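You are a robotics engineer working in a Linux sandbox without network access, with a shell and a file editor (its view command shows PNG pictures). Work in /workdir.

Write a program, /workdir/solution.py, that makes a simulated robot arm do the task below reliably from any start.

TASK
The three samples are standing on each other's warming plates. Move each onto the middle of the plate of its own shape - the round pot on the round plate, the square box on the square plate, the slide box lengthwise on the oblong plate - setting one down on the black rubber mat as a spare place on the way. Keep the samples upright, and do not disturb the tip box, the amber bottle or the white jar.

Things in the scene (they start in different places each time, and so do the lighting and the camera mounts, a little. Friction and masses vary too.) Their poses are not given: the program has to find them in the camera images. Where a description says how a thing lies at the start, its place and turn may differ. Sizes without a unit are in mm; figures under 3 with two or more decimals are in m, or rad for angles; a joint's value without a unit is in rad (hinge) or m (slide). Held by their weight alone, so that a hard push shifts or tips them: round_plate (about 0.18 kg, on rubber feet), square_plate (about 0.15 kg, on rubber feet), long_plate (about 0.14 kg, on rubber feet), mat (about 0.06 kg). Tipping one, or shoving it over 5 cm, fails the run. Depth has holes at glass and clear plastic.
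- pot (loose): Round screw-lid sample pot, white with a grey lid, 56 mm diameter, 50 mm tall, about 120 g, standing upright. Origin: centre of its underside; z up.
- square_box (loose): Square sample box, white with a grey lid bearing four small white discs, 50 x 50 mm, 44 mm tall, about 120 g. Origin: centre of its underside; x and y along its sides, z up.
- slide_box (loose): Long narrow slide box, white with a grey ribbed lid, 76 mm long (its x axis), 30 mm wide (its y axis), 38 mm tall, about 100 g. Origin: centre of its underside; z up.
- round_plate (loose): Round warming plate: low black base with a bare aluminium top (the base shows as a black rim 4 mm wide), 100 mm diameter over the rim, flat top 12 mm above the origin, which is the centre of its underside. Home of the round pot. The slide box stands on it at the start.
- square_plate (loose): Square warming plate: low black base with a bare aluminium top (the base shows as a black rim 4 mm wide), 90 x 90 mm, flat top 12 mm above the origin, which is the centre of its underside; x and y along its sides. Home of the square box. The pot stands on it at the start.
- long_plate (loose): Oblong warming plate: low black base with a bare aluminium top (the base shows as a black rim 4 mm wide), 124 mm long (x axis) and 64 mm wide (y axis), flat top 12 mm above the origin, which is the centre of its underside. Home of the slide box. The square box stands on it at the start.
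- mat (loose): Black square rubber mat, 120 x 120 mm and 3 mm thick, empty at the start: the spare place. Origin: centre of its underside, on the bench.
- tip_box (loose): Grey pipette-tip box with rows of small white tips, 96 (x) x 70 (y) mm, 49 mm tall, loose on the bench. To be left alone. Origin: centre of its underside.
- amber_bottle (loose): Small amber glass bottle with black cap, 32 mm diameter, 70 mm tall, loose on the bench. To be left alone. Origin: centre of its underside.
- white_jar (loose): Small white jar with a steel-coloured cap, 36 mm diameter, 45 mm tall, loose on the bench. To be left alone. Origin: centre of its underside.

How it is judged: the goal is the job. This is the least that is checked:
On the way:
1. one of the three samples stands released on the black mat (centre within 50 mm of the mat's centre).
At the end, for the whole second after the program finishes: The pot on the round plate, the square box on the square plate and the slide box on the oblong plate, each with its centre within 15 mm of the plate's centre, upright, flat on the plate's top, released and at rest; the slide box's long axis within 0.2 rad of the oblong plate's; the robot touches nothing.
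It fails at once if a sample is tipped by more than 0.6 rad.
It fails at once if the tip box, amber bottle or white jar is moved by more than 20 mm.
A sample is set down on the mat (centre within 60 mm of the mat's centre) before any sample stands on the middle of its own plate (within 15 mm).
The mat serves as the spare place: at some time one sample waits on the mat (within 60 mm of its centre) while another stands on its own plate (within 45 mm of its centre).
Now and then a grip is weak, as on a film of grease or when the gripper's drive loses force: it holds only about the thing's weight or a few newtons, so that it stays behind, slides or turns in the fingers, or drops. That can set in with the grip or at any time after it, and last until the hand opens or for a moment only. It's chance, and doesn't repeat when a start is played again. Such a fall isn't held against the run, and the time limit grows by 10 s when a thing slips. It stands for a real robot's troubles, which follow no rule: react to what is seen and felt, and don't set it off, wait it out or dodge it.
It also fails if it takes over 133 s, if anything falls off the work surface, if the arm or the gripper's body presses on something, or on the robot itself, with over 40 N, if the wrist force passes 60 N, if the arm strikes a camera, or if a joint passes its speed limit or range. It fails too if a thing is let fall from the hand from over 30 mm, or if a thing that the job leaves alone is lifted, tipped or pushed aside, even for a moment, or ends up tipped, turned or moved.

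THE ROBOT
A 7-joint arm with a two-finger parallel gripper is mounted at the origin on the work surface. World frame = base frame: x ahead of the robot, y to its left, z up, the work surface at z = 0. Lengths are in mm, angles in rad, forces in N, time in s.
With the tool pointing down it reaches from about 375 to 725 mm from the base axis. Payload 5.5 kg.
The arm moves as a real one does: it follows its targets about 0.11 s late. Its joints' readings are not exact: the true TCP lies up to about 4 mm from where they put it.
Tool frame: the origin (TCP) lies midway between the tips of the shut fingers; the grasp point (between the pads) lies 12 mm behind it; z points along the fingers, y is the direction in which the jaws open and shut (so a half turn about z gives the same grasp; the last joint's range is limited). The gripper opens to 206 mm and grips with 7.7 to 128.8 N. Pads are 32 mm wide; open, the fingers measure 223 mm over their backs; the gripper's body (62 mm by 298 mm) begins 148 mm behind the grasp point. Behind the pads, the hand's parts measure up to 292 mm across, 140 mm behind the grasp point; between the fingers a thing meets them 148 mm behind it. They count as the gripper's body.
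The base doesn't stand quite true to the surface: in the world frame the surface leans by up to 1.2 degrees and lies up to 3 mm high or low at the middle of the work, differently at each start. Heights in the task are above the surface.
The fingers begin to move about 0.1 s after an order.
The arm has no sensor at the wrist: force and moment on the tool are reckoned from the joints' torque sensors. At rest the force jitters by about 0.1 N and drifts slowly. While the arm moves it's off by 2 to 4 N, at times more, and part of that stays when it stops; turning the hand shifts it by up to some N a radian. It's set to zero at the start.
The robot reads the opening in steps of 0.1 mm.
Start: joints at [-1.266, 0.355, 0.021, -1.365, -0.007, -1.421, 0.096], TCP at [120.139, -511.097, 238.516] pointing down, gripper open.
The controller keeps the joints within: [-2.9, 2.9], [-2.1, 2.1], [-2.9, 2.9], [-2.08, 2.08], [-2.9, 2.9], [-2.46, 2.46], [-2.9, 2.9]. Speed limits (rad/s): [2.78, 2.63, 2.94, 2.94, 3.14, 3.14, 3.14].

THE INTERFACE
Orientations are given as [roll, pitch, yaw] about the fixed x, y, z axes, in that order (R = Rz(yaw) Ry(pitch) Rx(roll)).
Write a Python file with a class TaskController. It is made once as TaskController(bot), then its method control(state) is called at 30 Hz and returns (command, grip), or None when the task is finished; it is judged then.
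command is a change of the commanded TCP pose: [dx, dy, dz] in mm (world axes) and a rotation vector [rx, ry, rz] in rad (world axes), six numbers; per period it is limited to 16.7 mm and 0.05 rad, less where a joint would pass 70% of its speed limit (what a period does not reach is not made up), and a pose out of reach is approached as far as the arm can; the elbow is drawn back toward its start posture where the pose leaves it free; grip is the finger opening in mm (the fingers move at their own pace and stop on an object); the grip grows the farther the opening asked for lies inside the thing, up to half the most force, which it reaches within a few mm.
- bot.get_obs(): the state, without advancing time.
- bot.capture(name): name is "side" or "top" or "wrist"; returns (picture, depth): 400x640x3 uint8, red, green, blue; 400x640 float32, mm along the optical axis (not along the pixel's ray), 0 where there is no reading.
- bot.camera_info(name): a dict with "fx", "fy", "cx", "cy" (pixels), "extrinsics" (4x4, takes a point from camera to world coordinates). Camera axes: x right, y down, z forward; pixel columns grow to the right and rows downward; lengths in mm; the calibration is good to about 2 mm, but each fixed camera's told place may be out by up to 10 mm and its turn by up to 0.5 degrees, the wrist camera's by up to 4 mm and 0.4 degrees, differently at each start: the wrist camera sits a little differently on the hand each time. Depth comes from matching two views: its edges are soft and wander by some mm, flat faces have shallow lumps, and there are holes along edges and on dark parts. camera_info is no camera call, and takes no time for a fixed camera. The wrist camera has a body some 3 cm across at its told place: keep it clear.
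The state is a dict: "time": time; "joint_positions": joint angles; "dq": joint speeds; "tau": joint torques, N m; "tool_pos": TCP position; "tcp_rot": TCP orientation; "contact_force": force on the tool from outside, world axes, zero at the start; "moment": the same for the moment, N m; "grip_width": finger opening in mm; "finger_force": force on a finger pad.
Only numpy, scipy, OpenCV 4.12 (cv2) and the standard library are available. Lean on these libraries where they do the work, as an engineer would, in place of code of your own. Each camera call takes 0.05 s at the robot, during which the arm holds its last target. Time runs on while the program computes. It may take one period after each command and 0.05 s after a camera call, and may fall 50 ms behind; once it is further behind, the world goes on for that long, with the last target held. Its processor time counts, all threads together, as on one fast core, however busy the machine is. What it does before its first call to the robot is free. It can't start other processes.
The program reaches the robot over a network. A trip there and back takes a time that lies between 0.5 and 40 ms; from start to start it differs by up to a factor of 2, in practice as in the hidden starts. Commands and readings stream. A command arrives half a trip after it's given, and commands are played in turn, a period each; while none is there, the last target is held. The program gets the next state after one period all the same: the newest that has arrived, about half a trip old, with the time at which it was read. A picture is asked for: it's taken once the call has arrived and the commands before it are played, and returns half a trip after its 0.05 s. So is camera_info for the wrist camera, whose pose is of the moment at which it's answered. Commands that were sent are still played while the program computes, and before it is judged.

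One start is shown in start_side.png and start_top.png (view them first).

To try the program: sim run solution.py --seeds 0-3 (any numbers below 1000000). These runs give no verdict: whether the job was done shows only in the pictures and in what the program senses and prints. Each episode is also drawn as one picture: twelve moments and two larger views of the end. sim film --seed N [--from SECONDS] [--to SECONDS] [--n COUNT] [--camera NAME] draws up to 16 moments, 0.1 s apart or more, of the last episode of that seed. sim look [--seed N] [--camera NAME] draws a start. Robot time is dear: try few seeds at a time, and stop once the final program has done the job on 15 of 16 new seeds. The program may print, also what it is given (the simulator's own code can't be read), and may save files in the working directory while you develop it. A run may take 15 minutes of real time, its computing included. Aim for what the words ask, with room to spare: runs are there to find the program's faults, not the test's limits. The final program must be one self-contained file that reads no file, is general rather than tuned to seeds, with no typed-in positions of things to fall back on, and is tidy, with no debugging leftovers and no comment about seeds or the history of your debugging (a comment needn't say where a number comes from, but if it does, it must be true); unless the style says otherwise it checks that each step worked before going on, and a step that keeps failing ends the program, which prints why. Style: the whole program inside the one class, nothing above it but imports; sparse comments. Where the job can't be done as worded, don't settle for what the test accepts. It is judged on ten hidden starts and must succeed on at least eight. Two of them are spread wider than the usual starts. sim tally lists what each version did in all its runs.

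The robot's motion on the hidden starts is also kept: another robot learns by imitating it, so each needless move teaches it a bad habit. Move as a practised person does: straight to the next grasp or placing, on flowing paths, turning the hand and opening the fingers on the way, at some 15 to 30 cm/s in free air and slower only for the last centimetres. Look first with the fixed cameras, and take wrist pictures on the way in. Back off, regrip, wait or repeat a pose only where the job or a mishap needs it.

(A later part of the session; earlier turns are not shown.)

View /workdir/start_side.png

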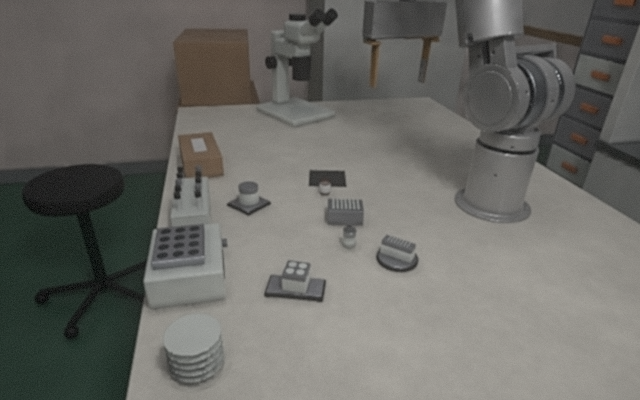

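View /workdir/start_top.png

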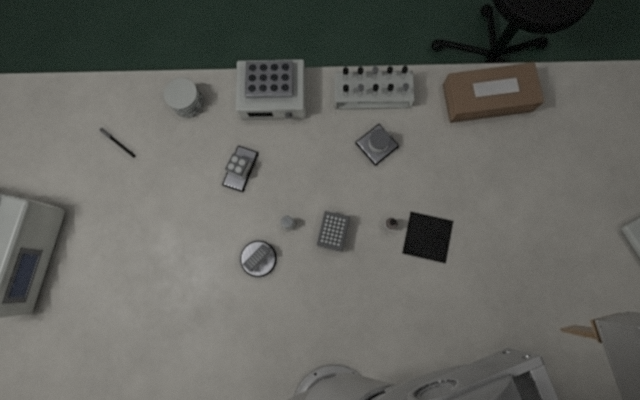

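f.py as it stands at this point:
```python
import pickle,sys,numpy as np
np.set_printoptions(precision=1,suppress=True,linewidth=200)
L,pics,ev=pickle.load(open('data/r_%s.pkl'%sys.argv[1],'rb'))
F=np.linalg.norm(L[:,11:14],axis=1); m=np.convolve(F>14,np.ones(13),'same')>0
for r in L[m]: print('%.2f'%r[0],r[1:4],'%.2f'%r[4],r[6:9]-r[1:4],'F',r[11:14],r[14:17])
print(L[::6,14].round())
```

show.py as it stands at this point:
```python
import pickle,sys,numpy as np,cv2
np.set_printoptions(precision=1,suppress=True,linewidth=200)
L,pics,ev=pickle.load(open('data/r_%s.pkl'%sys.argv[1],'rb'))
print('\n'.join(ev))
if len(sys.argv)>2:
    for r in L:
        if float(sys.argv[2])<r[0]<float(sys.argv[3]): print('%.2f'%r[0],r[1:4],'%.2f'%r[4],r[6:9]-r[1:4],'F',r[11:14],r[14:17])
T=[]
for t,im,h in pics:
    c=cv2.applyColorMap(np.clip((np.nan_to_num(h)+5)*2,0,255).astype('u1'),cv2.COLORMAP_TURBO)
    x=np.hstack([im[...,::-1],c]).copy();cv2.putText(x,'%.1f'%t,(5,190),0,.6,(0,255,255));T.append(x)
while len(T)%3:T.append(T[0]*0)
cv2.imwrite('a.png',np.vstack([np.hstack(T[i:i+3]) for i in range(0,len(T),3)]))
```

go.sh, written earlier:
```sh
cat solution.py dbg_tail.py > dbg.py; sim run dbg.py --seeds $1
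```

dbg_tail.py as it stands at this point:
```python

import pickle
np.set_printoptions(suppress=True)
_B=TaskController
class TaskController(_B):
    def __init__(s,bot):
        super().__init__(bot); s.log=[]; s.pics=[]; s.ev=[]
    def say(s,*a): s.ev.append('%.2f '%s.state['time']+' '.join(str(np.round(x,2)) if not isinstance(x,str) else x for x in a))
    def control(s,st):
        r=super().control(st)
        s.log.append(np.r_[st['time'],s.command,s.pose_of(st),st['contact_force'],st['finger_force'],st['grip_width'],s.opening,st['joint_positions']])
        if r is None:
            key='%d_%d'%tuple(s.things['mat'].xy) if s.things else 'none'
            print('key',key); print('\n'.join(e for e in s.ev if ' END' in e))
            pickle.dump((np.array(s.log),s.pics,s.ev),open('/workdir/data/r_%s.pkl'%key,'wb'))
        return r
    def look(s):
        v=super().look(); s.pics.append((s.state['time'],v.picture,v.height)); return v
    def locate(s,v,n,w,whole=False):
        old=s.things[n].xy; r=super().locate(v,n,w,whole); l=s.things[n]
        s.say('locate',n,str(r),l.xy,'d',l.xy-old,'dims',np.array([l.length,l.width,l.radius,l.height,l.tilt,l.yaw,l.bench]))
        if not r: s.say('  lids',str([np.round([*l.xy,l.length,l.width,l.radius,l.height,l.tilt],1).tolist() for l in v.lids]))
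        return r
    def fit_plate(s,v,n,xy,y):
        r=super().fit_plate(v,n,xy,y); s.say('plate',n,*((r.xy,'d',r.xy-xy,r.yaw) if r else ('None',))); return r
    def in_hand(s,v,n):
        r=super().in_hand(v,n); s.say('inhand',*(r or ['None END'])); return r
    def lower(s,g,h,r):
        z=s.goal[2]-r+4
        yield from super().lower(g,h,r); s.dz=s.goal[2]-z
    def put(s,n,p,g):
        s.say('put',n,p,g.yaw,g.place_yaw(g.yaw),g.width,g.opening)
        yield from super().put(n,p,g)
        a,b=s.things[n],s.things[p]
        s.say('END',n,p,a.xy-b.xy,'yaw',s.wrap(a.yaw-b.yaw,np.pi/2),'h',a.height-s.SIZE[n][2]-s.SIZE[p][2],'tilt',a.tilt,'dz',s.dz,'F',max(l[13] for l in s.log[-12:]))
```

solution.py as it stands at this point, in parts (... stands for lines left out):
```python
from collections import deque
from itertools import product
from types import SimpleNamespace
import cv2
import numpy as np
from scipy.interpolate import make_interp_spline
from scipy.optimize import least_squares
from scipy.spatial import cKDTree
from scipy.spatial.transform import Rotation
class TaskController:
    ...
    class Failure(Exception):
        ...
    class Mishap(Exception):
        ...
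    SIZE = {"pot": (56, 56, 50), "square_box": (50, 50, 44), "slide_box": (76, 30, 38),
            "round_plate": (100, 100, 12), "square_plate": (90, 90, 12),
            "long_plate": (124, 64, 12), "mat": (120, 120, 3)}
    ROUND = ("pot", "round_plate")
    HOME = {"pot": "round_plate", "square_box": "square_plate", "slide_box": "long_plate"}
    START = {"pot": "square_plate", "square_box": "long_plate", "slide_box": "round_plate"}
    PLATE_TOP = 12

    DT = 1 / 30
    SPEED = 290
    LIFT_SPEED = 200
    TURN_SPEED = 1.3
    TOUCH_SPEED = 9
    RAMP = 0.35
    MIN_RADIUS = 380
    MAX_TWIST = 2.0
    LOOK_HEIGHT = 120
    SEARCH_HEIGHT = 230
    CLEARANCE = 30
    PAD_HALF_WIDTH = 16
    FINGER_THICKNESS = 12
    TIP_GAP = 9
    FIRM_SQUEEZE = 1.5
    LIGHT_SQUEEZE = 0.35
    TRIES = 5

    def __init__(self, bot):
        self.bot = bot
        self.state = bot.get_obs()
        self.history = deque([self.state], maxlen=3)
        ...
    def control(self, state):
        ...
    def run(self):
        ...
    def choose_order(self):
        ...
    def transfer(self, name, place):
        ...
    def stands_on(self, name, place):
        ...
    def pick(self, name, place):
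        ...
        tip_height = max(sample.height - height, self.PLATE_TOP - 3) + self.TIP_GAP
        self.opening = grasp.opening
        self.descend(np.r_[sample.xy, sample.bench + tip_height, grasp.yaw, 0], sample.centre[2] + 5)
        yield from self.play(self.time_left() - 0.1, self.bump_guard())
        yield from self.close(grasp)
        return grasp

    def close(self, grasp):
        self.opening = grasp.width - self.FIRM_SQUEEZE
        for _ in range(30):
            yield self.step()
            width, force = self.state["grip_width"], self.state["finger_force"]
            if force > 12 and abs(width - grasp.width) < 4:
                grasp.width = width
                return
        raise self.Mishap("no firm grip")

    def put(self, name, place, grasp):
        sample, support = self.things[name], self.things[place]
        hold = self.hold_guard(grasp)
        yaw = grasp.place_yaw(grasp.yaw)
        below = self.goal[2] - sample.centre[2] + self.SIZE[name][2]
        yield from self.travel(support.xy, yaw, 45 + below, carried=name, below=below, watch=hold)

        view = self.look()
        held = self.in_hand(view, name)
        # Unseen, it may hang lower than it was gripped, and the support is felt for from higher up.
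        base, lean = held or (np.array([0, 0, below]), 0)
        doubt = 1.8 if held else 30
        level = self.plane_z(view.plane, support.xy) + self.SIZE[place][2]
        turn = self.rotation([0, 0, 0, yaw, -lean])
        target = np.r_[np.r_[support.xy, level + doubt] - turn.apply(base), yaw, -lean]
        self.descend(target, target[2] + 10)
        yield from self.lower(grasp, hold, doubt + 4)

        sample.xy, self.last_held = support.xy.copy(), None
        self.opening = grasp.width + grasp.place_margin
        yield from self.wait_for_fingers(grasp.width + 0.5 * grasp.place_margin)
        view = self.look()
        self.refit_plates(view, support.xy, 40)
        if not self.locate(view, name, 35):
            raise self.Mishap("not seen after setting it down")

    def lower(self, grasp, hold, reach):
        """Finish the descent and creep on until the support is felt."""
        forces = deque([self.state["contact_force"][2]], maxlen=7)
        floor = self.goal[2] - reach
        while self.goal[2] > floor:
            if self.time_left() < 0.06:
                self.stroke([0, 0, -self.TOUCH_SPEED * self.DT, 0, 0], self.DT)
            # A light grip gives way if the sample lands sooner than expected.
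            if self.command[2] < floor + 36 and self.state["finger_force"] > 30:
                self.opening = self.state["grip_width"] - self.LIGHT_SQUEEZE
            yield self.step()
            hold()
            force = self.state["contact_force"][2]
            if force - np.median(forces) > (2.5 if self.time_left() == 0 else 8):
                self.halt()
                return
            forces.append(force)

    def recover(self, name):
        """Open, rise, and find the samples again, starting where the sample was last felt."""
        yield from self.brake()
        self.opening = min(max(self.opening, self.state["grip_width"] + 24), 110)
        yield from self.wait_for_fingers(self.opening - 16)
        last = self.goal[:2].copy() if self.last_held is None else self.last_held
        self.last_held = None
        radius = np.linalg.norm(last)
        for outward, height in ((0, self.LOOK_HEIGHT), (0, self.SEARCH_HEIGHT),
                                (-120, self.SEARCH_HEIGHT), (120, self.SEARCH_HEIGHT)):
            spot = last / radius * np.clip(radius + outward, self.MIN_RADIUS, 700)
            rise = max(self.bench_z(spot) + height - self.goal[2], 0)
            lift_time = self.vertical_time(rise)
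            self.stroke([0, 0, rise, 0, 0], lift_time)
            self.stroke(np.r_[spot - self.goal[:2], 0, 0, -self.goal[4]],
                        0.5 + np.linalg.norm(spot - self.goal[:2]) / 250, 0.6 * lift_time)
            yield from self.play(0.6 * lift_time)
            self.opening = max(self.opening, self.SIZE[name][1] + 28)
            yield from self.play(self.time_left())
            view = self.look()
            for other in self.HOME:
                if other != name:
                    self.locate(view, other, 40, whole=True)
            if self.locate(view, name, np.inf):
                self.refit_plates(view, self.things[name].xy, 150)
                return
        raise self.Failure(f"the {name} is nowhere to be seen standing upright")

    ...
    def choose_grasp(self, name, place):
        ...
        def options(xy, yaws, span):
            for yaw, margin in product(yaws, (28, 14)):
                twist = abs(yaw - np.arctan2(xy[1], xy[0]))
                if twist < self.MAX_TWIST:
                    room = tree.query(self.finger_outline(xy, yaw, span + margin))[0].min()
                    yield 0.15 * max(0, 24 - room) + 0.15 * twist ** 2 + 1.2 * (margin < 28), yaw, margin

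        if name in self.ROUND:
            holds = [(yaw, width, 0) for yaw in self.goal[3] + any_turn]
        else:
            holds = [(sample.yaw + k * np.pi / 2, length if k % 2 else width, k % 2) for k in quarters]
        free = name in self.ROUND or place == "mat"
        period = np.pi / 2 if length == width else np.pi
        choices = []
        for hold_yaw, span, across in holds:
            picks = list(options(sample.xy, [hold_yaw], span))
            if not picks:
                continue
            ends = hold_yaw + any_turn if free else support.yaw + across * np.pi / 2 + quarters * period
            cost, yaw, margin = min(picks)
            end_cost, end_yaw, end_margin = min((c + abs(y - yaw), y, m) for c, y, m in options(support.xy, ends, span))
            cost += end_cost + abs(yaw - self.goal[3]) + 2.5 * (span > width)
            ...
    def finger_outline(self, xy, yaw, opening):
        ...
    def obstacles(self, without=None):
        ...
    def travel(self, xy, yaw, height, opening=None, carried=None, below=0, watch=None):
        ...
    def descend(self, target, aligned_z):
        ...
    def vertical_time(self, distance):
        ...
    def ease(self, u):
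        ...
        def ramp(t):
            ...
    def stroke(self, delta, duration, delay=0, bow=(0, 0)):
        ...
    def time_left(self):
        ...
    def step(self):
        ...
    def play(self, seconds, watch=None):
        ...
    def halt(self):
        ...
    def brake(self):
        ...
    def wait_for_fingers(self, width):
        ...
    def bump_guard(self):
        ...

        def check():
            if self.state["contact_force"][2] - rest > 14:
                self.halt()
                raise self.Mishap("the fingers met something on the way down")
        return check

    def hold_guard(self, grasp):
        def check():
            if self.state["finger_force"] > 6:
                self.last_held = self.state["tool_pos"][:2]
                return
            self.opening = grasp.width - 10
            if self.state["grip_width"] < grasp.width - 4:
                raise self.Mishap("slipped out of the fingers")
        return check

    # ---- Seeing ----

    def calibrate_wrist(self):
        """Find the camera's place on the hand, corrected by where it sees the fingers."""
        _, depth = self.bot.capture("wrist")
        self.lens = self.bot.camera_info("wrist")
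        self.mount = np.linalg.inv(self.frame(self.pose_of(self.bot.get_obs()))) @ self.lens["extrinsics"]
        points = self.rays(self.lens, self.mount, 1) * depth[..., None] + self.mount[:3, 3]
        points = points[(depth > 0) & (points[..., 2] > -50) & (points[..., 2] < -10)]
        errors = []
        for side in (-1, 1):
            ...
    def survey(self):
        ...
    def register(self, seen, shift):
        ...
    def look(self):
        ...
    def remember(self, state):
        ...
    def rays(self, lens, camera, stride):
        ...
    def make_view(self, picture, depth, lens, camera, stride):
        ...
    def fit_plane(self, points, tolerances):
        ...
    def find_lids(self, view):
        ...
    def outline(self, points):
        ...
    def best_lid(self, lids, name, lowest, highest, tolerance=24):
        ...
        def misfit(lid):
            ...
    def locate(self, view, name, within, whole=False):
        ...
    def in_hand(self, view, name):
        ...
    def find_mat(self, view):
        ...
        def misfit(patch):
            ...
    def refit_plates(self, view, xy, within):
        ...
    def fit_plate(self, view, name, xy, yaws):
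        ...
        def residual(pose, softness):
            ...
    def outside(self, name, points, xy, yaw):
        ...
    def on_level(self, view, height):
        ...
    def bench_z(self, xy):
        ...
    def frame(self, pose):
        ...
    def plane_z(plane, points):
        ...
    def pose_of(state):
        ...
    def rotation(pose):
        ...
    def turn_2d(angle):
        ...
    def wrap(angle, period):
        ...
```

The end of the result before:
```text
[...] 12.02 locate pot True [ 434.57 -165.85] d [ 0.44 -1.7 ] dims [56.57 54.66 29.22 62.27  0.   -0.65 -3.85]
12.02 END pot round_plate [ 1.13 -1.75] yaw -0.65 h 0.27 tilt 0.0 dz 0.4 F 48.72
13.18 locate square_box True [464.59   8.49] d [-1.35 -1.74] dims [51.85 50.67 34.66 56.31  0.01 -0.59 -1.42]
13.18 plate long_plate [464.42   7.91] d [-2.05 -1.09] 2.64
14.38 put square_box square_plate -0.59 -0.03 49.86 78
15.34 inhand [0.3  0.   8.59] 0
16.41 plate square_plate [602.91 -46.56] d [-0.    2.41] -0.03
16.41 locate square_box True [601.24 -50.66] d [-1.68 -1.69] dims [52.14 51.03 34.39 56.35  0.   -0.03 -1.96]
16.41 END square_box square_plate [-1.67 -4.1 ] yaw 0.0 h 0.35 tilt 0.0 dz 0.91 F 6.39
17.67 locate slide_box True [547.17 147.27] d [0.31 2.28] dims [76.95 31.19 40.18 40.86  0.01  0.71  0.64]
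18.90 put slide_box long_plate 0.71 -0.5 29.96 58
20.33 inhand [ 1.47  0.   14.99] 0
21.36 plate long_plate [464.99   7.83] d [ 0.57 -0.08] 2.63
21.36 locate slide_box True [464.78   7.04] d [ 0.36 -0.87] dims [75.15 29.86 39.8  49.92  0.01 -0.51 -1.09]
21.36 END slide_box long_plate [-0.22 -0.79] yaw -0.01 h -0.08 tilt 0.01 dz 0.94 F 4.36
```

```bash
cd /workdir; cat > ed.py <<'E'
s=open('solution.py').read()
def rep(a,b):
    global s
    assert s.count(a)==1,a
    s=s.replace(a,b)
def block(a,b,new):
    global s
    i=s.index(a);j=s.index(b,i);s=s[:i]+new+s[j:]
def save(): open('solution.py','w').write(s)
E
python3 - <<'E'
exec(open('ed.py').read())
rep("TOUCH_SPEED = 9","TOUCH_SPEED = 14")
rep("LIGHT_SQUEEZE = 0.35","LIGHT_SQUEEZE = 0.15\n    HOLDING_FORCE = 3")
rep("A light grip gives way if the sample lands sooner than expected.","A light grip gives way when the sample lands, which caps the force.")
rep('self.state["finger_force"] > 30','self.state["finger_force"] > self.HOLDING_FORCE')
rep('self.state["finger_force"] > 6','self.state["finger_force"] > self.HOLDING_FORCE')
rep("doubt = 1.8 if","doubt = 1.5 if")
rep("2.5 * (span > width)","5 * (span > width)")
rep('else 7)','else 8)')
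rep("(2.5 if self.time_left() == 0 else 8)","(3 if self.time_left() == 0 else 7)")
save()
E
sed -i "s/'F',max(l\[13\] for l in s.log\[-12:\]))/'F',max(l[13] for l in s.log[-12:]),'grip',s.log[-8][14])/" dbg_tail.py; sh go.sh 5-12 | grep -v drawn
```

```text
seed 5: ran (31.02 s, 0.09 s of it while the program computed)
  peaks (forces smoothed over 0.04 s; joint_speed as a share of its limit): {'wrist_N': 14.01, 'joint_speed': 0.27}
  printed:
    Done: each sample stands on its own plate.
    key 629_-190
    5.74 END pot mat [-0.41 -2.04] yaw -0.07 h -0.04 tilt 0.0 dz 0.47 F 12.67 grip 11.59
    14.81 END square_box square_plate [-2.13 -1.67] yaw -0.02 h 0.54 tilt 0.0 dz 0.72 F 21.65 grip 9.44
    21.37 END slide_box long_plate [ 0.1  -2.13] yaw -0.02 h 0.56 tilt 0.0 dz 0.82 F 12.52 grip 10.01
    28.67 END pot round_plate [-1.14 -1.07] yaw -0.67 h 0.48 tilt 0.0 dz 0.98 F 16.15 grip 10.57
seed 6: ran (24.41 s, 0.09 s of it while the program computed)
  peaks (forces smoothed over 0.04 s; joint_speed as a share of its limit): {'wrist_N': 13.3, 'joint_speed': 0.33}
  printed:
    Done: each sample stands on its own plate.
    key 438_-6
    6.63 END pot mat [ 1.29 -0.81] yaw 0.24 h 0.09 tilt 0.0 dz 0.71 F 17.0 grip 9.13
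    11.31 END square_box square_plate [ 2.16 -0.09] yaw 0.01 h 0.6 tilt 0.0 dz 1.52 F 12.57 grip 6.66
    17.68 END slide_box long_plate [-2.06 -0.07] yaw 0.01 h 0.52 tilt 0.0 dz 0.85 F 8.67 grip 7.76
    22.04 END pot round_plate [-1.57  0.37] yaw -0.45 h 0.51 tilt 0.0 dz 0.92 F 15.43 grip 9.91
seed 7: ran (25.83 s, 0.07 s of it while the program computed)
  peaks (forces smoothed over 0.04 s; joint_speed as a share of its limit): {'wrist_N': 47.76, 'joint_speed': 0.43}
  printed:
    Done: each sample stands on its own plate.
    key 664_189
    7.33 END square_box mat [-2.21 -1.06] yaw -0.5 h 0.19 tilt 0.0 dz 0.3 F 11.41 grip 10.02
    13.22 END slide_box long_plate [-1.28 -1.05] yaw 0.02 h 0.62 tilt 0.01 dz 0.96 F 16.95 grip 11.03
    18.25 END pot round_plate [-1.35 -1.24] yaw 0.45 h 0.41 tilt 0.0 dz 1.27 F 10.72 grip 11.32
    23.48 END square_box square_plate [-0.12  1.53] yaw -0.0 h 0.57 tilt 0.0 dz 1.06 F 12.78 grip 7.93
seed 8: ran (24.85 s, 0.06 s of it while the program computed)
  peaks (forces smoothed over 0.04 s; joint_speed as a share of its limit): {'wrist_N': 13.01, 'joint_speed': 0.34}
  printed:
    Done: each sample stands on its own plate.
    key 468_6
    6.04 END square_box mat [-0.86 -0.84] yaw -0.04 h 0.11 tilt 0.0 dz 0.33 F 12.4 grip 7.32
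    10.94 END slide_box long_plate [-1.06 -0.61] yaw 0.03 h 0.37 tilt 0.0 dz 0.69 F 14.62 grip 7.97
    17.30 END pot round_plate [-1.24 -1.51] yaw -0.71 h 0.43 tilt 0.0 dz 0.65 F 18.9 grip 11.55
    22.50 END square_box square_plate [-1.68 -2.71] yaw -0.02 h 0.59 tilt 0.0 dz 1.13 F 13.92 grip 6.8
seed 9: ran (25.38 s, 0.07 s of it while the program computed)
  peaks (forces smoothed over 0.04 s; joint_speed as a share of its limit): {'wrist_N': 40.32, 'joint_speed': 0.32}
  printed:
    Done: each sample stands on its own plate.
    key 614_-102
    6.25 END pot mat [1.09 0.1 ] yaw -0.16 h -0.09 tilt 0.0 dz 0.58 F 15.84 grip 7.41
    11.21 END square_box square_plate [ 1.06 -0.55] yaw 0.02 h 0.37 tilt 0.0 dz 0.98 F 9.95 grip 8.14
    18.00 END slide_box long_plate [1.82 3.23] yaw 0.01 h 0.3 tilt 0.0 dz 0.9 F 21.5 grip 7.07
    23.03 END pot round_plate [-0.54 -1.38] yaw -0.65 h 0.37 tilt 0.0 dz 0.54 F 12.62 grip 11.92
seed 10: ran (25.31 s, 0.07 s of it while the program computed)
  peaks (forces smoothed over 0.04 s; joint_speed as a share of its limit): {'wrist_N': 11.36, 'joint_speed': 0.29}
  printed:
    Done: each sample stands on its own plate.
    key 587_110
    7.08 END slide_box mat [ 0.46 -1.08] yaw -0.6 h -0.22 tilt 0.01 dz 0.05 F 14.04 grip 6.86
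    12.00 END pot round_plate [ 1.01 -0.42] yaw -0.48 h 0.21 tilt 0.0 dz 0.45 F 11.59 grip 9.39
    18.26 END square_box square_plate [ 0.42 -0.01] yaw 0.01 h 0.33 tilt 0.0 dz 0.6 F 10.55 grip 8.61
    22.95 END slide_box long_plate [-0.06  0.53] yaw 0.01 h 0.18 tilt 0.01 dz 0.43 F 2.08 grip 7.14
seed 11: ran (22.81 s, 0.06 s of it while the program computed)
  peaks (forces smoothed over 0.04 s; joint_speed as a share of its limit): {'wrist_N': 58.56, 'joint_speed': 0.51}
  printed:
    Done: each sample stands on its own plate.
    key 678_-161
    5.71 END slide_box mat [-1.8  -1.41] yaw 0.35 h 0.13 tilt 0.01 dz 0.88 F 11.85 grip 7.07
    10.07 END pot round_plate [-1.19 -0.38] yaw 0.07 h 0.51 tilt 0.0 dz 0.79 F 19.45 grip 11.47
    15.63 END square_box square_plate [1.47 0.55] yaw -0.01 h 0.6 tilt 0.0 dz -0.19 F 67.88 grip 0.19
    20.46 END slide_box long_plate [-1.91 -0.5 ] yaw 0.01 h 0.58 tilt 0.0 dz 0.91 F 13.62 grip 7.08
seed 12: ran (31.31 s, 0.08 s of it while the program computed)
  peaks (forces smoothed over 0.04 s; joint_speed as a share of its limit): {'wrist_N': 12.9, 'joint_speed': 0.21}
  printed:
    Done: each sample stands on its own plate.
    key 555_-403
    7.40 END pot mat [-3.43 -1.11] yaw -0.28 h -0.06 tilt 0.0 dz 0.27 F 18.75 grip 11.57
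    13.27 END square_box square_plate [-1.47  0.13] yaw 0.02 h 0.55 tilt 0.0 dz 0.77 F 12.37 grip 12.28
    19.62 END slide_box long_plate [-2.53 -0.09] yaw 0.02 h 0.34 tilt 0.0 dz 0.6 F 13.74 grip 6.97
    28.95 END pot round_plate [-1.32 -0.93] yaw 0.33 h 0.37 tilt 0.0 dz 0.9 F 10.53 grip 8.69
8 run
```

```bash
cd /workdir; sed -i 's/F>14/F>27/; s/^print(L\[::6.*//' f.py; for k in 664_189 614_-102; do python3 f.py $k; echo; done; python3 show.py 678_-161 13.4 15.7
```

```text
9.67 [504.4 222.5  26.3] -1.21 [-0.5 -0.6  0.5] F [0.  1.  2.5] [ 0.  42.2 28.5]
9.70 [504.4 222.5  26.3] -1.21 [-0.3 -0.3  0.4] F [-0.6  0.5  1.9] [ 0.  35.4 28.5]
9.73 [504.4 222.5  26.3] -1.21 [-0.3 -0.   0.3] F [-1.1  0.3  1.5] [ 0.  32.  28.5]
9.77 [504.4 222.5  26.3] -1.21 [-0.2  0.2  0.2] F [-1.3  0.1  4.6] [ 5.3 30.3 28.5]
9.80 [504.4 222.5  26.4] -1.21 [-0.1  0.3  0.1] F [-2.6 -2.7 17.6] [51.9 29.9 28.5]
9.83 [504.4 222.5  27. ] -1.21 [-0.1  0.3 -0.6] F [-4.8 -2.6 25.6] [57.2 29.9 28.5]
9.87 [504.4 222.5  28.7] -1.21 [-0.1  0.4 -2.3] F [-6.4 -2.  32.3] [57.5 29.9 28.5]
9.90 [504.4 222.5  31.6] -1.21 [-0.   0.4 -5.2] F [-7.  -2.9 38.4] [57.5 29.9 28.5]
9.93 [504.4 222.5  35.9] -1.21 [ 0.   0.4 -9.5] F [-5.2 -1.7 25.1] [57.3 29.9 28.5]
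9.97 [504.4 222.4  41.4] -1.21 [  0.1   0.6 -14.7] F [-1.3 -0.3 -0.8] [57.1 29.9 28.5]
10.00 [504.5 222.2  47.6] -1.21 [ -0.    1.  -20.2] F [ 1.2  1.4 -1.3] [57.3 29.9 28.5]
10.03 [504.5 221.9  54.1] -1.21 [ -1.4   0.9 -25.2] F [ 1.1  1.7 -3.3] [57.3 29.9 28.5]
10.07 [504.6 221.2  60.5] -1.21 [ -3.5   0.6 -28.7] F [ 0.   0.4 -4.4] [57.4 29.9 28.5]
10.10 [504.8 220.2  67. ] -1.21 [ -5.3   0.7 -30.8] F [-2.4  0.5 -4.7] [57.3 29.9 28.5]
20.39 [662.2 188.8  23. ] -0.32 [-2.7 -0.   0.6] F [-2.   0.7 -1. ] [ 0.  75.1 48.5]
20.43 [662.2 188.8  23. ] -0.32 [-2.1 -0.7  0.1] F [-2.2  0.7 -0.3] [ 0.  69.3 48.5]
20.46 [662.2 188.8  23. ] -0.32 [-1.4 -1.2  0.1] F [-1.5  1.   1.2] [ 0.  62.2 48.5]
20.49 [662.2 188.8  23. ] -0.32 [-1.  -1.4  0.1] F [-1.8  1.   0.7] [ 0.  55.4 48.5]
20.52 [662.2 188.8  23. ] -0.32 [-0.7 -1.4  0. ] F [-1.8  1.4  1.6] [ 0.6 52.  48.5]
20.56 [662.2 188.8  23. ] -0.32 [-0.5 -1.2 -0.1] F [-2.2  1.8  3.8] [ 4.5 50.3 48.5]
20.59 [662.2 188.8  23.1] -0.32 [-0.4 -1.2 -0.2] F [-14.9  -2.1  24.7] [51.5 49.9 48.5]
20.62 [662.2 188.8  23.7] -0.32 [-0.4 -1.2 -0.8] F [-23.   -2.8  37.1] [58.  49.9 48.5]
20.66 [662.2 188.8  25.2] -0.32 [-0.3 -1.2 -2.4] F [-26.6  -3.1  45.2] [58.6 49.9 48.5]
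20.69 [662.2 188.8  28. ] -0.32 [-0.4 -1.2 -5.1] F [-25.5  -1.9  47.8] [58.6 49.9 48.5]
20.73 [662.2 188.8  32. ] -0.32 [-0.4 -1.2 -9.1] F [-20.4  -2.1  32.6] [58.5 49.9 48.5]
20.76 [662.1 188.7  37.2] -0.32 [ -0.   -1.  -14.2] F [-0.8  1.4 -0.9] [57.9 49.9 48.5]
20.79 [661.8 188.5  43.4] -0.32 [  0.5  -0.6 -19.9] F [-0.3  1.6 -1.7] [58.2 49.9 48.5]
20.82 [661.2 188.   50. ] -0.32 [  0.5  -0.1 -25.4] F [-0.2  1.9 -4. ] [58.3 49.9 48.5]
20.86 [660.  187.2  56.7] -0.32 [ -0.1   0.3 -29.7] F [-0.9  1.6 -4.8] [58.3 49.9 48.5]
20.89 [658.2 186.   63.3] -0.31 [ -0.1   1.  -32.3] F [-1.6  0.9 -5.2] [58.3 49.9 48.5]
20.93 [655.8 184.3  70. ] -0.31 [  1.3   2.4 -33.3] F [-2.5  1.1 -5.1] [58.3 49.9 48.5]

20.11 [ 616.4 -101.5   16.9] -0.62 [-2.1  1.  -0. ] F [-1.1  1.5 -1.6] [ 0.  75.3 54.5]
20.14 [ 616.4 -101.5   16.9] -0.62 [-1.6  0.7 -0.1] F [-0.6  1.6 -0.4] [ 0.  68.2 54.5]
20.18 [ 616.4 -101.5   16.9] -0.62 [-1.3  0.4 -0.1] F [-0.9  1.8 -0.9] [ 0.  61.4 54.5]
20.21 [ 616.4 -101.5   16.9] -0.62 [-1.1  0.1 -0.2] F [-1.4  1.9 -1.1] [ 0.  58.  54.5]
20.24 [ 616.4 -101.5   16.9] -0.62 [-0.9 -0.1 -0.2] F [-1.1  2.7 -0.9] [ 0.5 56.2 54.5]
20.27 [ 616.4 -101.5   17. ] -0.62 [-0.8 -0.1 -0.4] F [-6.4  4.8 10.2] [27.7 55.5 54.5]
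20.31 [ 616.4 -101.5   17.7] -0.62 [-0.8 -0.2 -1.1] F [-12.5   7.   23. ] [37.8 55.4 54.5]
20.34 [ 616.4 -101.5   19.5] -0.62 [-0.7 -0.2 -2.9] F [-17.9   9.1  33.7] [39.7 55.4 54.5]
20.38 [ 616.4 -101.5   22.5] -0.62 [-0.7 -0.2 -6. ] F [-22.6  10.8  41.2] [40.  55.4 54.5]
20.41 [ 616.4 -101.5   26.9] -0.62 [ -0.6  -0.2 -10.3] F [-11.    5.4  14. ] [39.7 55.4 54.5]
20.44 [ 616.4 -101.4   32.3] -0.62 [ -0.2  -0.4 -15.4] F [-2.9  2.1 -2.9] [39.7 55.4 54.5]
20.48 [ 616.3 -101.1   38.2] -0.62 [  0.1  -0.8 -20.6] F [ 0.6  1.1 -3.5] [39.7 55.4 54.5]
20.51 [ 616.2 -100.5   44.2] -0.62 [ -0.8  -1.3 -25. ] F [ 0.2  0.6 -5.4] [39.8 55.4 54.5]
20.54 [615.9 -99.4  50.3] -0.62 [ -2.5  -2.2 -28.1] F [-0.7  0.5 -6.2] [39.8 55.4 54.5]
20.57 [615.6 -97.6  56.3] -0.62 [ -3.8  -3.6 -29.6] F [-1.6  0.8 -5.1] [39.8 55.4 54.5]

0.00 plate square_plate [ 506.17 -101.61] d [0.29 0.23] 0.6
0.00 plate long_plate [549.19 106.13] d [-2.69 -3.78] 0.03
0.00 plate round_plate [ 514.96 -247.99] d [0.69 0.76] 0.0
2.50 locate slide_box True [ 519.2  -247.61] d [4.94 1.14] dims [77.18 29.84 40.68 50.63  0.01 -0.7  -4.02]
2.50 plate round_plate [ 521.82 -246.1 ] d [1.93 0.74] 0.0
3.69 put slide_box mat -0.7 -0.7 29.85 58
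4.69 inhand [ 1.32 -0.    8.04] 0
5.71 locate slide_box True [ 676.84 -163.3 ] d [-1.8  -1.41] dims [78.01 30.27 40.77 41.13  0.01 -0.68 -3.04]
5.71 END slide_box mat [-1.8  -1.41] yaw 0.35 h 0.13 tilt 0.01 dz 0.88 F 11.85 grip 7.07
6.79 locate pot True [ 514.48 -100.39] d [3.66 0.31] dims [54.37 53.95 29.43 62.5   0.    0.89 -4.51]
6.79 plate square_plate [ 514.74 -100.24] d [3.63 0.23] 0.61
7.98 put pot round_plate -0.7 0.09 55.53 84
8.98 inhand [-0.47 -0.    9.1 ] 0
10.07 plate round_plate [ 521.56 -246.57] d [-0.27 -0.46] 0.0
10.07 locate pot True [ 520.37 -246.95] d [-1.46 -0.85] dims [56.16 54.93 29.59 62.51  0.    0.07 -3.5 ]
10.07 END pot round_plate [-1.19 -0.38] yaw 0.07 h 0.51 tilt 0.0 dz 0.79 F 19.45 grip 11.47
12.09 locate square_box True [558.78 107.99] d [ 1.96 -3.06] dims [50.93 50.75 34.85 56.55  0.   -0.02 -5.9 ]
12.09 plate long_plate [557.49 105.26] d [ 3.36 -2.01] 0.0
13.28 put square_box square_plate -0.02 -0.96 49.86 78
14.47 inhand [ 1.09 -0.    7.97] 0
15.63 plate square_plate [ 514.7  -100.73] d [-0.04 -0.49] 0.62
15.63 locate square_box True [ 516.17 -100.18] d [1.43 0.06] dims [51.36 50.   34.87 56.6   0.    0.62 -4.45]
15.63 END square_box square_plate [1.47 0.55] yaw -0.01 h 0.6 tilt 0.0 dz -0.19 F 67.88 grip 0.19
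16.75 locate slide_box True [ 675.52 -163.17] d [-1.32  0.13] dims [77.17 30.73 40.93 41.21  0.   -0.69 -3.64]
17.97 put slide_box long_plate -0.69 0.0 29.85 58
19.50 inhand [ 2.09  0.   14.11] 0
20.46 plate long_plate [557.91 105.41] d [0.42 0.15] 0.0
20.46 locate slide_box True [556.01 104.91] d [-1.48 -0.35] dims [77.39 30.99 40.7  50.58  0.    0.02 -5.56]
20.46 END slide_box long_plate [-1.91 -0.5 ] yaw 0.01 h 0.58 tilt 0.0 dz 0.91 F 13.62 grip 7.08
13.41 [558.8 108.   25.6] -0.02 [ -1.7  -0.9 -10.4] F [ 1.3  1.2 -1.1] [57.3 49.9 48.5]
13.44 [558.8 108.   30.2] -0.02 [ -1.4  -0.7 -14.7] F [ 1.4  1.2 -2.7] [57.3 49.9 48.5]
13.47 [558.8 108.   34.8] -0.02 [ -1.1  -0.6 -18.4] F [ 2.9  1.6 -4. ] [57.2 49.9 48.5]
13.51 [558.8 107.9  39.5] -0.02 [ -1.7  -0.6 -20.9] F [ 2.   1.1 -4.3] [57.3 49.9 48.5]
13.54 [558.7 107.6  44.1] -0.02 [ -2.3  -0.4 -22.2] F [ 1.   1.3 -4.4] [57.3 49.9 48.5]
13.57 [558.5 106.6  48.8] -0.02 [ -2.4   0.5 -22.4] F [-0.1  0.2 -4.6] [57.3 49.9 48.5]
13.61 [558.1 104.7  53.4] -0.03 [ -1.5   2.5 -21.8] F [-0.6 -0.  -3.3] [57.3 49.9 48.5]
13.64 [557.5 101.7  57.9] -0.05 [  0.2   5.6 -20.4] F [ 1.   0.1 -3.1] [57.2 49.9 48.5]
13.68 [556.6  97.5  61.5] -0.06 [  2.2   9.9 -18.1] F [ 2.1  0.7 -2.5] [57.2 49.9 48.5]
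13.71 [555.4  92.1  63.9] -0.09 [  4.2  15.2 -14.7] F [ 2.5  1.  -2.4] [57.2 49.9 48.5]
13.74 [554.   85.5  65.2] -0.12 [  6.1  21.1 -10.5] F [ 2.5  1.9 -2.1] [57.2 49.9 48.5]
13.78 [552.4  77.8  65.5] -0.15 [ 7.7 27.3 -5.9] F [ 1.9  3.8 -1.2] [57.2 49.9 48.5]
13.81 [550.6  69.3  65.6] -0.19 [ 9.2 33.  -1.9] F [1.  4.8 0.4] [57.2 49.9 48.5]
13.84 [548.7  60.1  65.6] -0.23 [10.8 37.7  1.3] F [ 0.7  4.3 -1.1] [57.2 49.9 48.5]
13.88 [546.7  50.7  65.6] -0.28 [12.7 41.3  3.6] F [ 3.7  5.  -0.6] [57.2 49.9 48.5]
13.91 [544.7  41.2  65.6] -0.32 [13.6 43.2  5. ] F [ 3.9  4.2 -0.4] [57.2 49.9 48.5]
13.94 [542.7  31.8  65.6] -0.36 [13.2 43.8  5.5] F [3.3 3.7 0.7] [57.2 49.9 48.5]
13.97 [540.7  22.3  65.6] -0.40 [12.1 43.5  5.5] F [ 2.6  1.2 -0.6] [57.2 49.9 48.5]
14.01 [538.7  12.9  65.6] -0.45 [10.9 42.8  5.1] F [ 1.1  2.2 -0.6] [57.2 49.9 48.5]
14.04 [536.7   3.4  65.6] -0.49 [10.  41.9  4.5] F [ 1.8  1.7 -0.9] [57.2 49.9 48.5]
14.07 [534.7  -6.   65.6] -0.53 [ 9.3 41.1  4. ] F [1.9 0.1 0.1] [57.2 49.9 48.5]
14.11 [532.7 -15.5  65.6] -0.57 [ 8.7 40.5  3.6] F [ 1.4  0.6 -0.4] [57.2 49.9 48.5]
14.14 [530.7 -25.   65.6] -0.62 [ 8.3 40.1  3.4] F [ 1.   0.2 -1.1] [57.2 49.9 48.5]
14.18 [528.7 -34.4  65.6] -0.66 [ 8.2 39.9  3.3] F [ 1.4  1.2 -0.7] [57.2 49.9 48.5]
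14.21 [526.7 -43.9  65.6] -0.70 [ 8.3 39.9  3.3] F [ 0.6  1.5 -0.6] [57.2 49.9 48.5]
14.24 [524.7 -53.3  65.6] -0.74 [ 8.4 39.8  3.3] F [ 1.7  1.6 -0.6] [57.2 49.9 48.5]
14.28 [522.7 -62.4  65.6] -0.79 [ 8.6 39.6  3.5] F [ 0.6  2.  -1. ] [57.2 49.9 48.5]
14.31 [521.  -70.8  65.6] -0.82 [ 8.8 38.7  3.9] F [ 0.7  1.5 -2. ] [57.2 49.9 48.5]
14.34 [519.4 -78.4  65.6] -0.86 [ 8.8 36.9  4.4] F [ 1.   1.2 -1.8] [57.2 49.9 48.5]
14.38 [518.  -84.9  65.6] -0.89 [ 8.6 34.1  5. ] F [ 0.4 -0.8 -1.7] [57.2 49.9 48.5]
14.41 [516.9 -90.2  65.6] -0.91 [ 8.1 30.2  5.6] F [ 0.9 -0.7 -0.5] [57.2 49.9 48.5]
14.44 [516.  -94.3  65.6] -0.93 [ 7.3 25.6  6.2] F [ 0.7 -0.7 -0.2] [57.2 49.9 48.5]
14.47 [515.4 -97.1  65.5] -0.94 [ 6.1 20.4  6.6] F [ 0.3 -1.2  0.1] [57.2 49.9 48.5]
14.57 [515.  -98.9  65.1] -0.95 [2.3 5.8 7. ] F [ 0.1 -4.5 -0.3] [57.3 49.9 48.5]
14.60 [514.7 -99.7  64.2] -0.95 [2.  3.8 7.6] F [ 0.6 -2.3 -0.2] [57.2 49.9 48.5]
14.63 [514.5 -99.8  62.5] -0.96 [2.1 2.6 8.7] F [1.  0.3 0.3] [57.2 49.9 48.5]
14.67 [514.4 -99.7  60.1] -0.96 [ 2.4  1.4 10.4] F [0.2 0.4 0.8] [57.3 49.9 48.5]
14.70 [514.3 -99.6  57. ] -0.96 [ 3.   0.3 12.7] F [1.  0.6 2.1] [57.2 49.9 48.5]
14.73 [514.2 -99.4  53.5] -0.96 [ 3.6 -0.9 15. ] F [1.1 0.  2.3] [57.3 49.9 48.5]
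14.77 [514.1 -99.4  49.9] -0.96 [ 4.1 -1.8 16.9] F [ 1.5 -0.6  2.9] [57.3 49.9 48.5]
14.80 [514.1 -99.3  46.3] -0.96 [ 4.3 -2.1 18. ] F [ 1.3 -0.7  3.2] [57.3 49.9 48.5]
14.83 [514.1 -99.3  42.7] -0.96 [ 4.1 -1.9 18.3] F [ 1.1 -0.8  2.5] [57.3 49.9 49.7]
14.87 [514.1 -99.3  39.2] -0.96 [ 3.4 -1.4 17.9] F [1.4 0.  2. ] [57.3 49.9 49.7]
14.90 [514.1 -99.3  35.6] -0.96 [ 2.4 -0.6 17.1] F [0.8 0.4 1.5] [57.3 49.9 49.7]
14.93 [514.1 -99.3  32. ] -0.96 [ 1.3  0.  16.1] F [0.5 0.  1. ] [57.3 49.9 49.7]
14.97 [514.1 -99.3  28.4] -0.96 [ 0.2  0.6 15.1] F [1.  0.2 0.3] [20.9 50.1 49.9]
15.00 [514.1 -99.3  25. ] -0.96 [-0.7  0.9 14.2] F [ 0.  -0.1 -0.3] [16.7 50.1 49.9]
15.03 [514.1 -99.3  22. ] -0.96 [-1.2  0.9 13. ] F [ 0.4 -0.2 -0.8] [16.1 50.1 49.9]
15.07 [514.1 -99.3  19.7] -0.96 [-1.4  0.8 11.5] F [ 0.3  0.2 -0.1] [16.  50.1 49.9]
15.10 [514.1 -99.3  18.1] -0.96 [-1.3  0.6  9.4] F [ 0.3 -0.1 -0.1] [10.6 50.2 50. ]
15.13 [514.1 -99.3  17.3] -0.96 [-1.3  0.3  7. ] F [ 0.8 -0.6  0.1] [ 9.7 50.2 50. ]
15.17 [514.1 -99.3  17. ] -0.96 [-1.3  0.1  4.4] F [ 0.7 -0.2 -0.2] [ 9.5 50.2 50. ]
15.20 [514.1 -99.3  16.5] -0.96 [-1.4  0.1  2.5] F [ 0.7 -0.2 -0.9] [ 9.5 50.2 50. ]
15.23 [514.1 -99.3  16. ] -0.96 [-1.5  0.2  1.3] F [ 0.3 -0.3 -0.8] [ 7.1 50.2 50. ]
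15.27 [514.1 -99.3  15.5] -0.96 [-1.6  0.3  0.7] F [ 0.4 -0.1  0.4] [ 6.6 50.2 50. ]
15.30 [514.1 -99.3  15.1] -0.96 [-1.4  0.5  0.7] F [-0.1 -0.5  2. ] [ 0.2 50.1 39.9]
15.33 [514.1 -99.3  14.6] -0.96 [-1.   0.7  0.9] F [-0.1 -0.5  2.3] [ 0.2 50.1 39.9]
15.37 [514.1 -99.3  14.1] -0.96 [-0.5  0.9  1.1] F [ 0.1 -0.2  2.6] [ 0.2 50.1 39.9]
15.40 [514.1 -99.3  13.7] -0.96 [0.  0.9 1.4] F [-0.  -0.2  2.6] [ 0.2 50.1 39.9]
15.43 [514.1 -99.3  15.3] -0.96 [ 0.3  0.8 -0.3] F [-4.1  4.6 32.1] [64.4 49.8 71.9]
15.47 [514.1 -99.3  15.3] -0.96 [ 0.3  0.7 -0.4] F [-7.6  8.2 54.1] [64.4 49.8 71.9]
15.50 [514.1 -99.3  15.3] -0.96 [ 0.3  0.7 -0.5] F [-12.7   9.2  67.9] [64.4 49.8 71.9]
15.53 [514.1 -99.3  15.3] -0.96 [ 0.5  0.6 -0.4] F [-10.4   8.6  60.7] [64.4 49.8 71.9]
15.57 [514.1 -99.3  15.3] -0.96 [ 0.5  0.5 -0.6] F [-2.5 -0.2  0.8] [ 0.  52.6 71.9]
15.60 [514.1 -99.3  15.3] -0.96 [ 0.6  0.5 -0.9] F [-0.5  0.3  0.9] [ 0.  58.4 71.9]
15.63 [514.1 -99.3  15.3] -0.96 [ 0.4  0.6 -1.2] F [1.1 0.2 1.8] [ 0.  64.8 71.9]
```

```bash
cd /workdir; python3 - <<'E'
exec(open('ed.py').read())
rep("LIGHT_SQUEEZE = 0.15","LIGHT_SQUEEZE = 0.27")
block("    def close(","    def put(",'''    def close(self, grasp):
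        """Grip lightly: a firm grip would wedge the sample against its support."""
        self.opening = grasp.width - self.LIGHT_SQUEEZE
        for _ in range(30):
            yield self.step()
            width, force = self.state["grip_width"], self.state["finger_force"]
            self.opening = min(self.opening, width - self.LIGHT_SQUEEZE)
            if force > 7 and abs(width - grasp.width) < 4:
                grasp.width, grasp.light = width, self.opening
                return
        raise self.Mishap("no grip is felt")

''')
block("    def lower(","    def recover(",'''    def lower(self, grasp, hold, reach):
        """Finish the descent and creep on until the support is felt."""
        forces = deque([self.state["contact_force"][2]], maxlen=7)
        floor = self.goal[2] - reach
        landing = False
        while self.goal[2] > floor:
            if self.time_left() < 0.06:
                self.stroke([0, 0, -self.TOUCH_SPEED * self.DT, 0, 0], self.DT)
            # A light grip gives way when the sample lands, which caps the force.
            if self.command[2] < floor + 36 and self.state["finger_force"] > self.HOLDING_FORCE:
                self.opening, landing = grasp.light, True
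            yield self.step()
            if not landing:
                hold()
            force = self.state["contact_force"][2]
            if force - np.median(forces) > (3 if self.time_left() == 0 else 7):
                self.halt()
                return
            forces.append(force)

''')
block("    def hold_guard","    # ---- Seeing",'''    def hold_guard(self, grasp):
        """Tighten the grip once off the support; if the force fades, close further to feel whether it is gone."""
        airborne = self.goal[2] + 3

        def check():
            if self.state["finger_force"] > self.HOLDING_FORCE:
                self.last_held = self.state["tool_pos"][:2]
                if self.state["tool_pos"][2] > airborne:
                    self.opening = min(self.opening, grasp.width - self.FIRM_SQUEEZE)
            elif self.state["grip_width"] < grasp.width - 4:
                raise self.Mishap("slipped out of the fingers")
            else:
                self.opening = grasp.width - 10
        return check

''')
save()
E
sh go.sh 7,9,11,13-17 2>&1| grep -v drawn
```

```text
seed 7: ran (26.06 s)
  peaks (forces smoothed over 0.04 s; joint_speed as a share of its limit): {'wrist_N': 30.97, 'joint_speed': 0.43}
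  printed:
    Done: each sample stands on its own plate.
    key 664_189
    7.28 END square_box mat [-1.05 -1.53] yaw -0.52 h 0.19 tilt 0.0 dz 0.41 F 24.2 grip 19.57
    13.22 END slide_box long_plate [-2.31 -0.72] yaw 0.03 h 0.6 tilt 0.0 dz 1.6 F 20.17 grip 11.95
    18.38 END pot round_plate [-2.04 -0.95] yaw 0.33 h 0.48 tilt 0.0 dz 0.96 F 14.57 grip 9.02
    23.70 END square_box square_plate [0.67 1.78] yaw 0.02 h 0.57 tilt 0.0 dz 1.09 F 27.36 grip 16.83
seed 9: ran (26.02 s, 0.07 s of it while the program computed)
  peaks (forces smoothed over 0.04 s; joint_speed as a share of its limit): {'wrist_N': 26.19, 'joint_speed': 0.32}
  printed:
    Done: each sample stands on its own plate.
    key 614_-102
    6.48 END pot mat [ 1.14 -0.7 ] yaw -0.13 h -0.19 tilt 0.0 dz 0.36 F 23.28 grip 10.19
    11.51 END square_box square_plate [ 0.99 -1.02] yaw -0.01 h 0.46 tilt 0.0 dz 0.96 F 9.48 grip 14.45
    18.40 END slide_box long_plate [1.85 2.98] yaw 0.0 h 0.29 tilt 0.0 dz 0.85 F 31.09 grip 11.56
    23.67 END pot round_plate [ 0.82 -2.25] yaw -0.59 h 0.37 tilt 0.0 dz 0.58 F 15.01 grip 9.42
seed 11: ran (23.05 s)
  peaks (forces smoothed over 0.04 s; joint_speed as a share of its limit): {'wrist_N': 21.01, 'joint_speed': 0.51}
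  printed:
    Done: each sample stands on its own plate.
    key 678_-161
    5.72 END slide_box mat [-1.48 -1.9 ] yaw 0.35 h 0.23 tilt 0.0 dz 0.9 F 16.6 grip 11.6
    10.31 END pot round_plate [-1.5 -0.5] yaw -0.03 h 0.49 tilt 0.0 dz 0.78 F 19.31 grip 9.01
    15.81 END square_box square_plate [-1.72  0.4 ] yaw -0.03 h 0.59 tilt 0.0 dz 0.68 F 22.98 grip 12.92
    20.70 END slide_box long_plate [-1.28  0.  ] yaw 0.02 h 0.66 tilt 0.0 dz 0.9 F 21.91 grip 11.58
seed 13: ran (23.76 s, 0.07 s of it while the program computed)
  peaks (forces smoothed over 0.04 s; joint_speed as a share of its limit): {'wrist_N': 18.58, 'joint_speed': 0.33}
  printed:
    Done: each sample stands on its own plate.
    key 510_6
    6.98 END pot mat [ 1.26 -0.84] yaw -0.14 h -0.14 tilt 0.0 dz 0.12 F 19.92 grip 9.08
    11.52 END square_box square_plate [ 0.51 -0.71] yaw -0.01 h 0.47 tilt 0.0 dz 0.62 F 20.94 grip 14.3
    16.94 END slide_box long_plate [-1.64 -1.51] yaw 0.03 h 0.41 tilt 0.0 dz 0.82 F 24.44 grip 12.18
    21.41 END pot round_plate [-0.89  0.05] yaw 0.31 h 0.39 tilt 0.0 dz 0.6 F 19.63 grip 10.1
seed 14: ran (28.08 s)
  peaks (forces smoothed over 0.04 s; joint_speed as a share of its limit): {'wrist_N': 21.48, 'joint_speed': 0.48}
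  printed:
    Done: each sample stands on its own plate.
    key 562_-239
    9.38 END square_box mat [-2.11 -0.96] yaw -0.72 h 0.13 tilt 0.0 dz 0.64 F 16.45 grip 11.2
    15.18 END slide_box long_plate [-0.68 -1.12] yaw 0.01 h 0.43 tilt 0.0 dz 0.97 F 19.33 grip 12.2
    20.07 END pot round_plate [-0.43  0.21] yaw -0.35 h 0.41 tilt 0.0 dz 0.73 F 17.37 grip 8.84
    25.73 END square_box square_plate [-1.32 -1.47] yaw 0.01 h 0.57 tilt 0.0 dz 0.84 F 17.3 grip 11.31
seed 15: ran (28.52 s, 0.09 s of it while the program computed)
  peaks (forces smoothed over 0.04 s; joint_speed as a share of its limit): {'wrist_N': 19.5, 'joint_speed': 0.43}
  printed:
    Done: each sample stands on its own plate.
    key 587_-73
    7.78 END pot mat [-1.82 -1.26] yaw -0.4 h -0.11 tilt 0.0 dz 0.57 F 16.67 grip 9.09
    13.41 END square_box square_plate [-0.95  1.26] yaw -0.01 h 0.34 tilt 0.0 dz 0.7 F 28.01 grip 15.14
    19.87 END slide_box long_plate [-1.33 -0.46] yaw -0.02 h 0.27 tilt 0.0 dz 1.26 F 6.04 grip 13.01
    26.17 END pot round_plate [-0.3  0. ] yaw 0.65 h 0.29 tilt 0.0 dz 0.44 F 12.83 grip 10.22
seed 16: ran (26.85 s, 0.05 s of it while the program computed)
  peaks (forces smoothed over 0.04 s; joint_speed as a share of its limit): {'wrist_N': 22.15, 'joint_speed': 0.28}
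  printed:
    Done: each sample stands on its own plate.
    key 467_-71
    5.79 END square_box mat [-2.24 -0.36] yaw 0.34 h 0.11 tilt 0.0 dz 0.42 F 20.63 grip 12.36
    13.04 END slide_box long_plate [-1.89  0.13] yaw -0.01 h 0.27 tilt 0.0 dz 0.87 F 23.5 grip 11.54
    18.79 END pot round_plate [ 0.56 -0.7 ] yaw -0.05 h 0.39 tilt 0.0 dz 0.64 F 15.75 grip 9.06
    24.48 END square_box square_plate [ 0.33 -1.28] yaw 0.01 h 0.56 tilt 0.0 dz 5.09 F 19.87 grip 10.05
seed 17: ran (30.38 s, 0.07 s of it while the program computed)
  peaks (forces smoothed over 0.04 s; joint_speed as a share of its limit): {'wrist_N': 22.74, 'joint_speed': 0.46}
  printed:
    Done: each sample stands on its own plate.
    key 426_-258
    9.88 END pot mat [ 0.4  -2.53] yaw -0.74 h -0.1 tilt 0.0 dz 0.28 F 24.33 grip 10.17
    15.28 END square_box square_plate [-1.13 -1.94] yaw -0.02 h 0.45 tilt 0.0 dz 0.77 F 21.15 grip 16.66
    21.63 END slide_box long_plate [-0.38  2.22] yaw -0.0 h 0.26 tilt 0.0 dz 1.45 F 2.82 grip 11.98
    28.02 END pot round_plate [-1.24 -0.64] yaw -0.6 h 0.36 tilt 0.0 dz 0.91 F 2.31 grip 8.33
8 run
```

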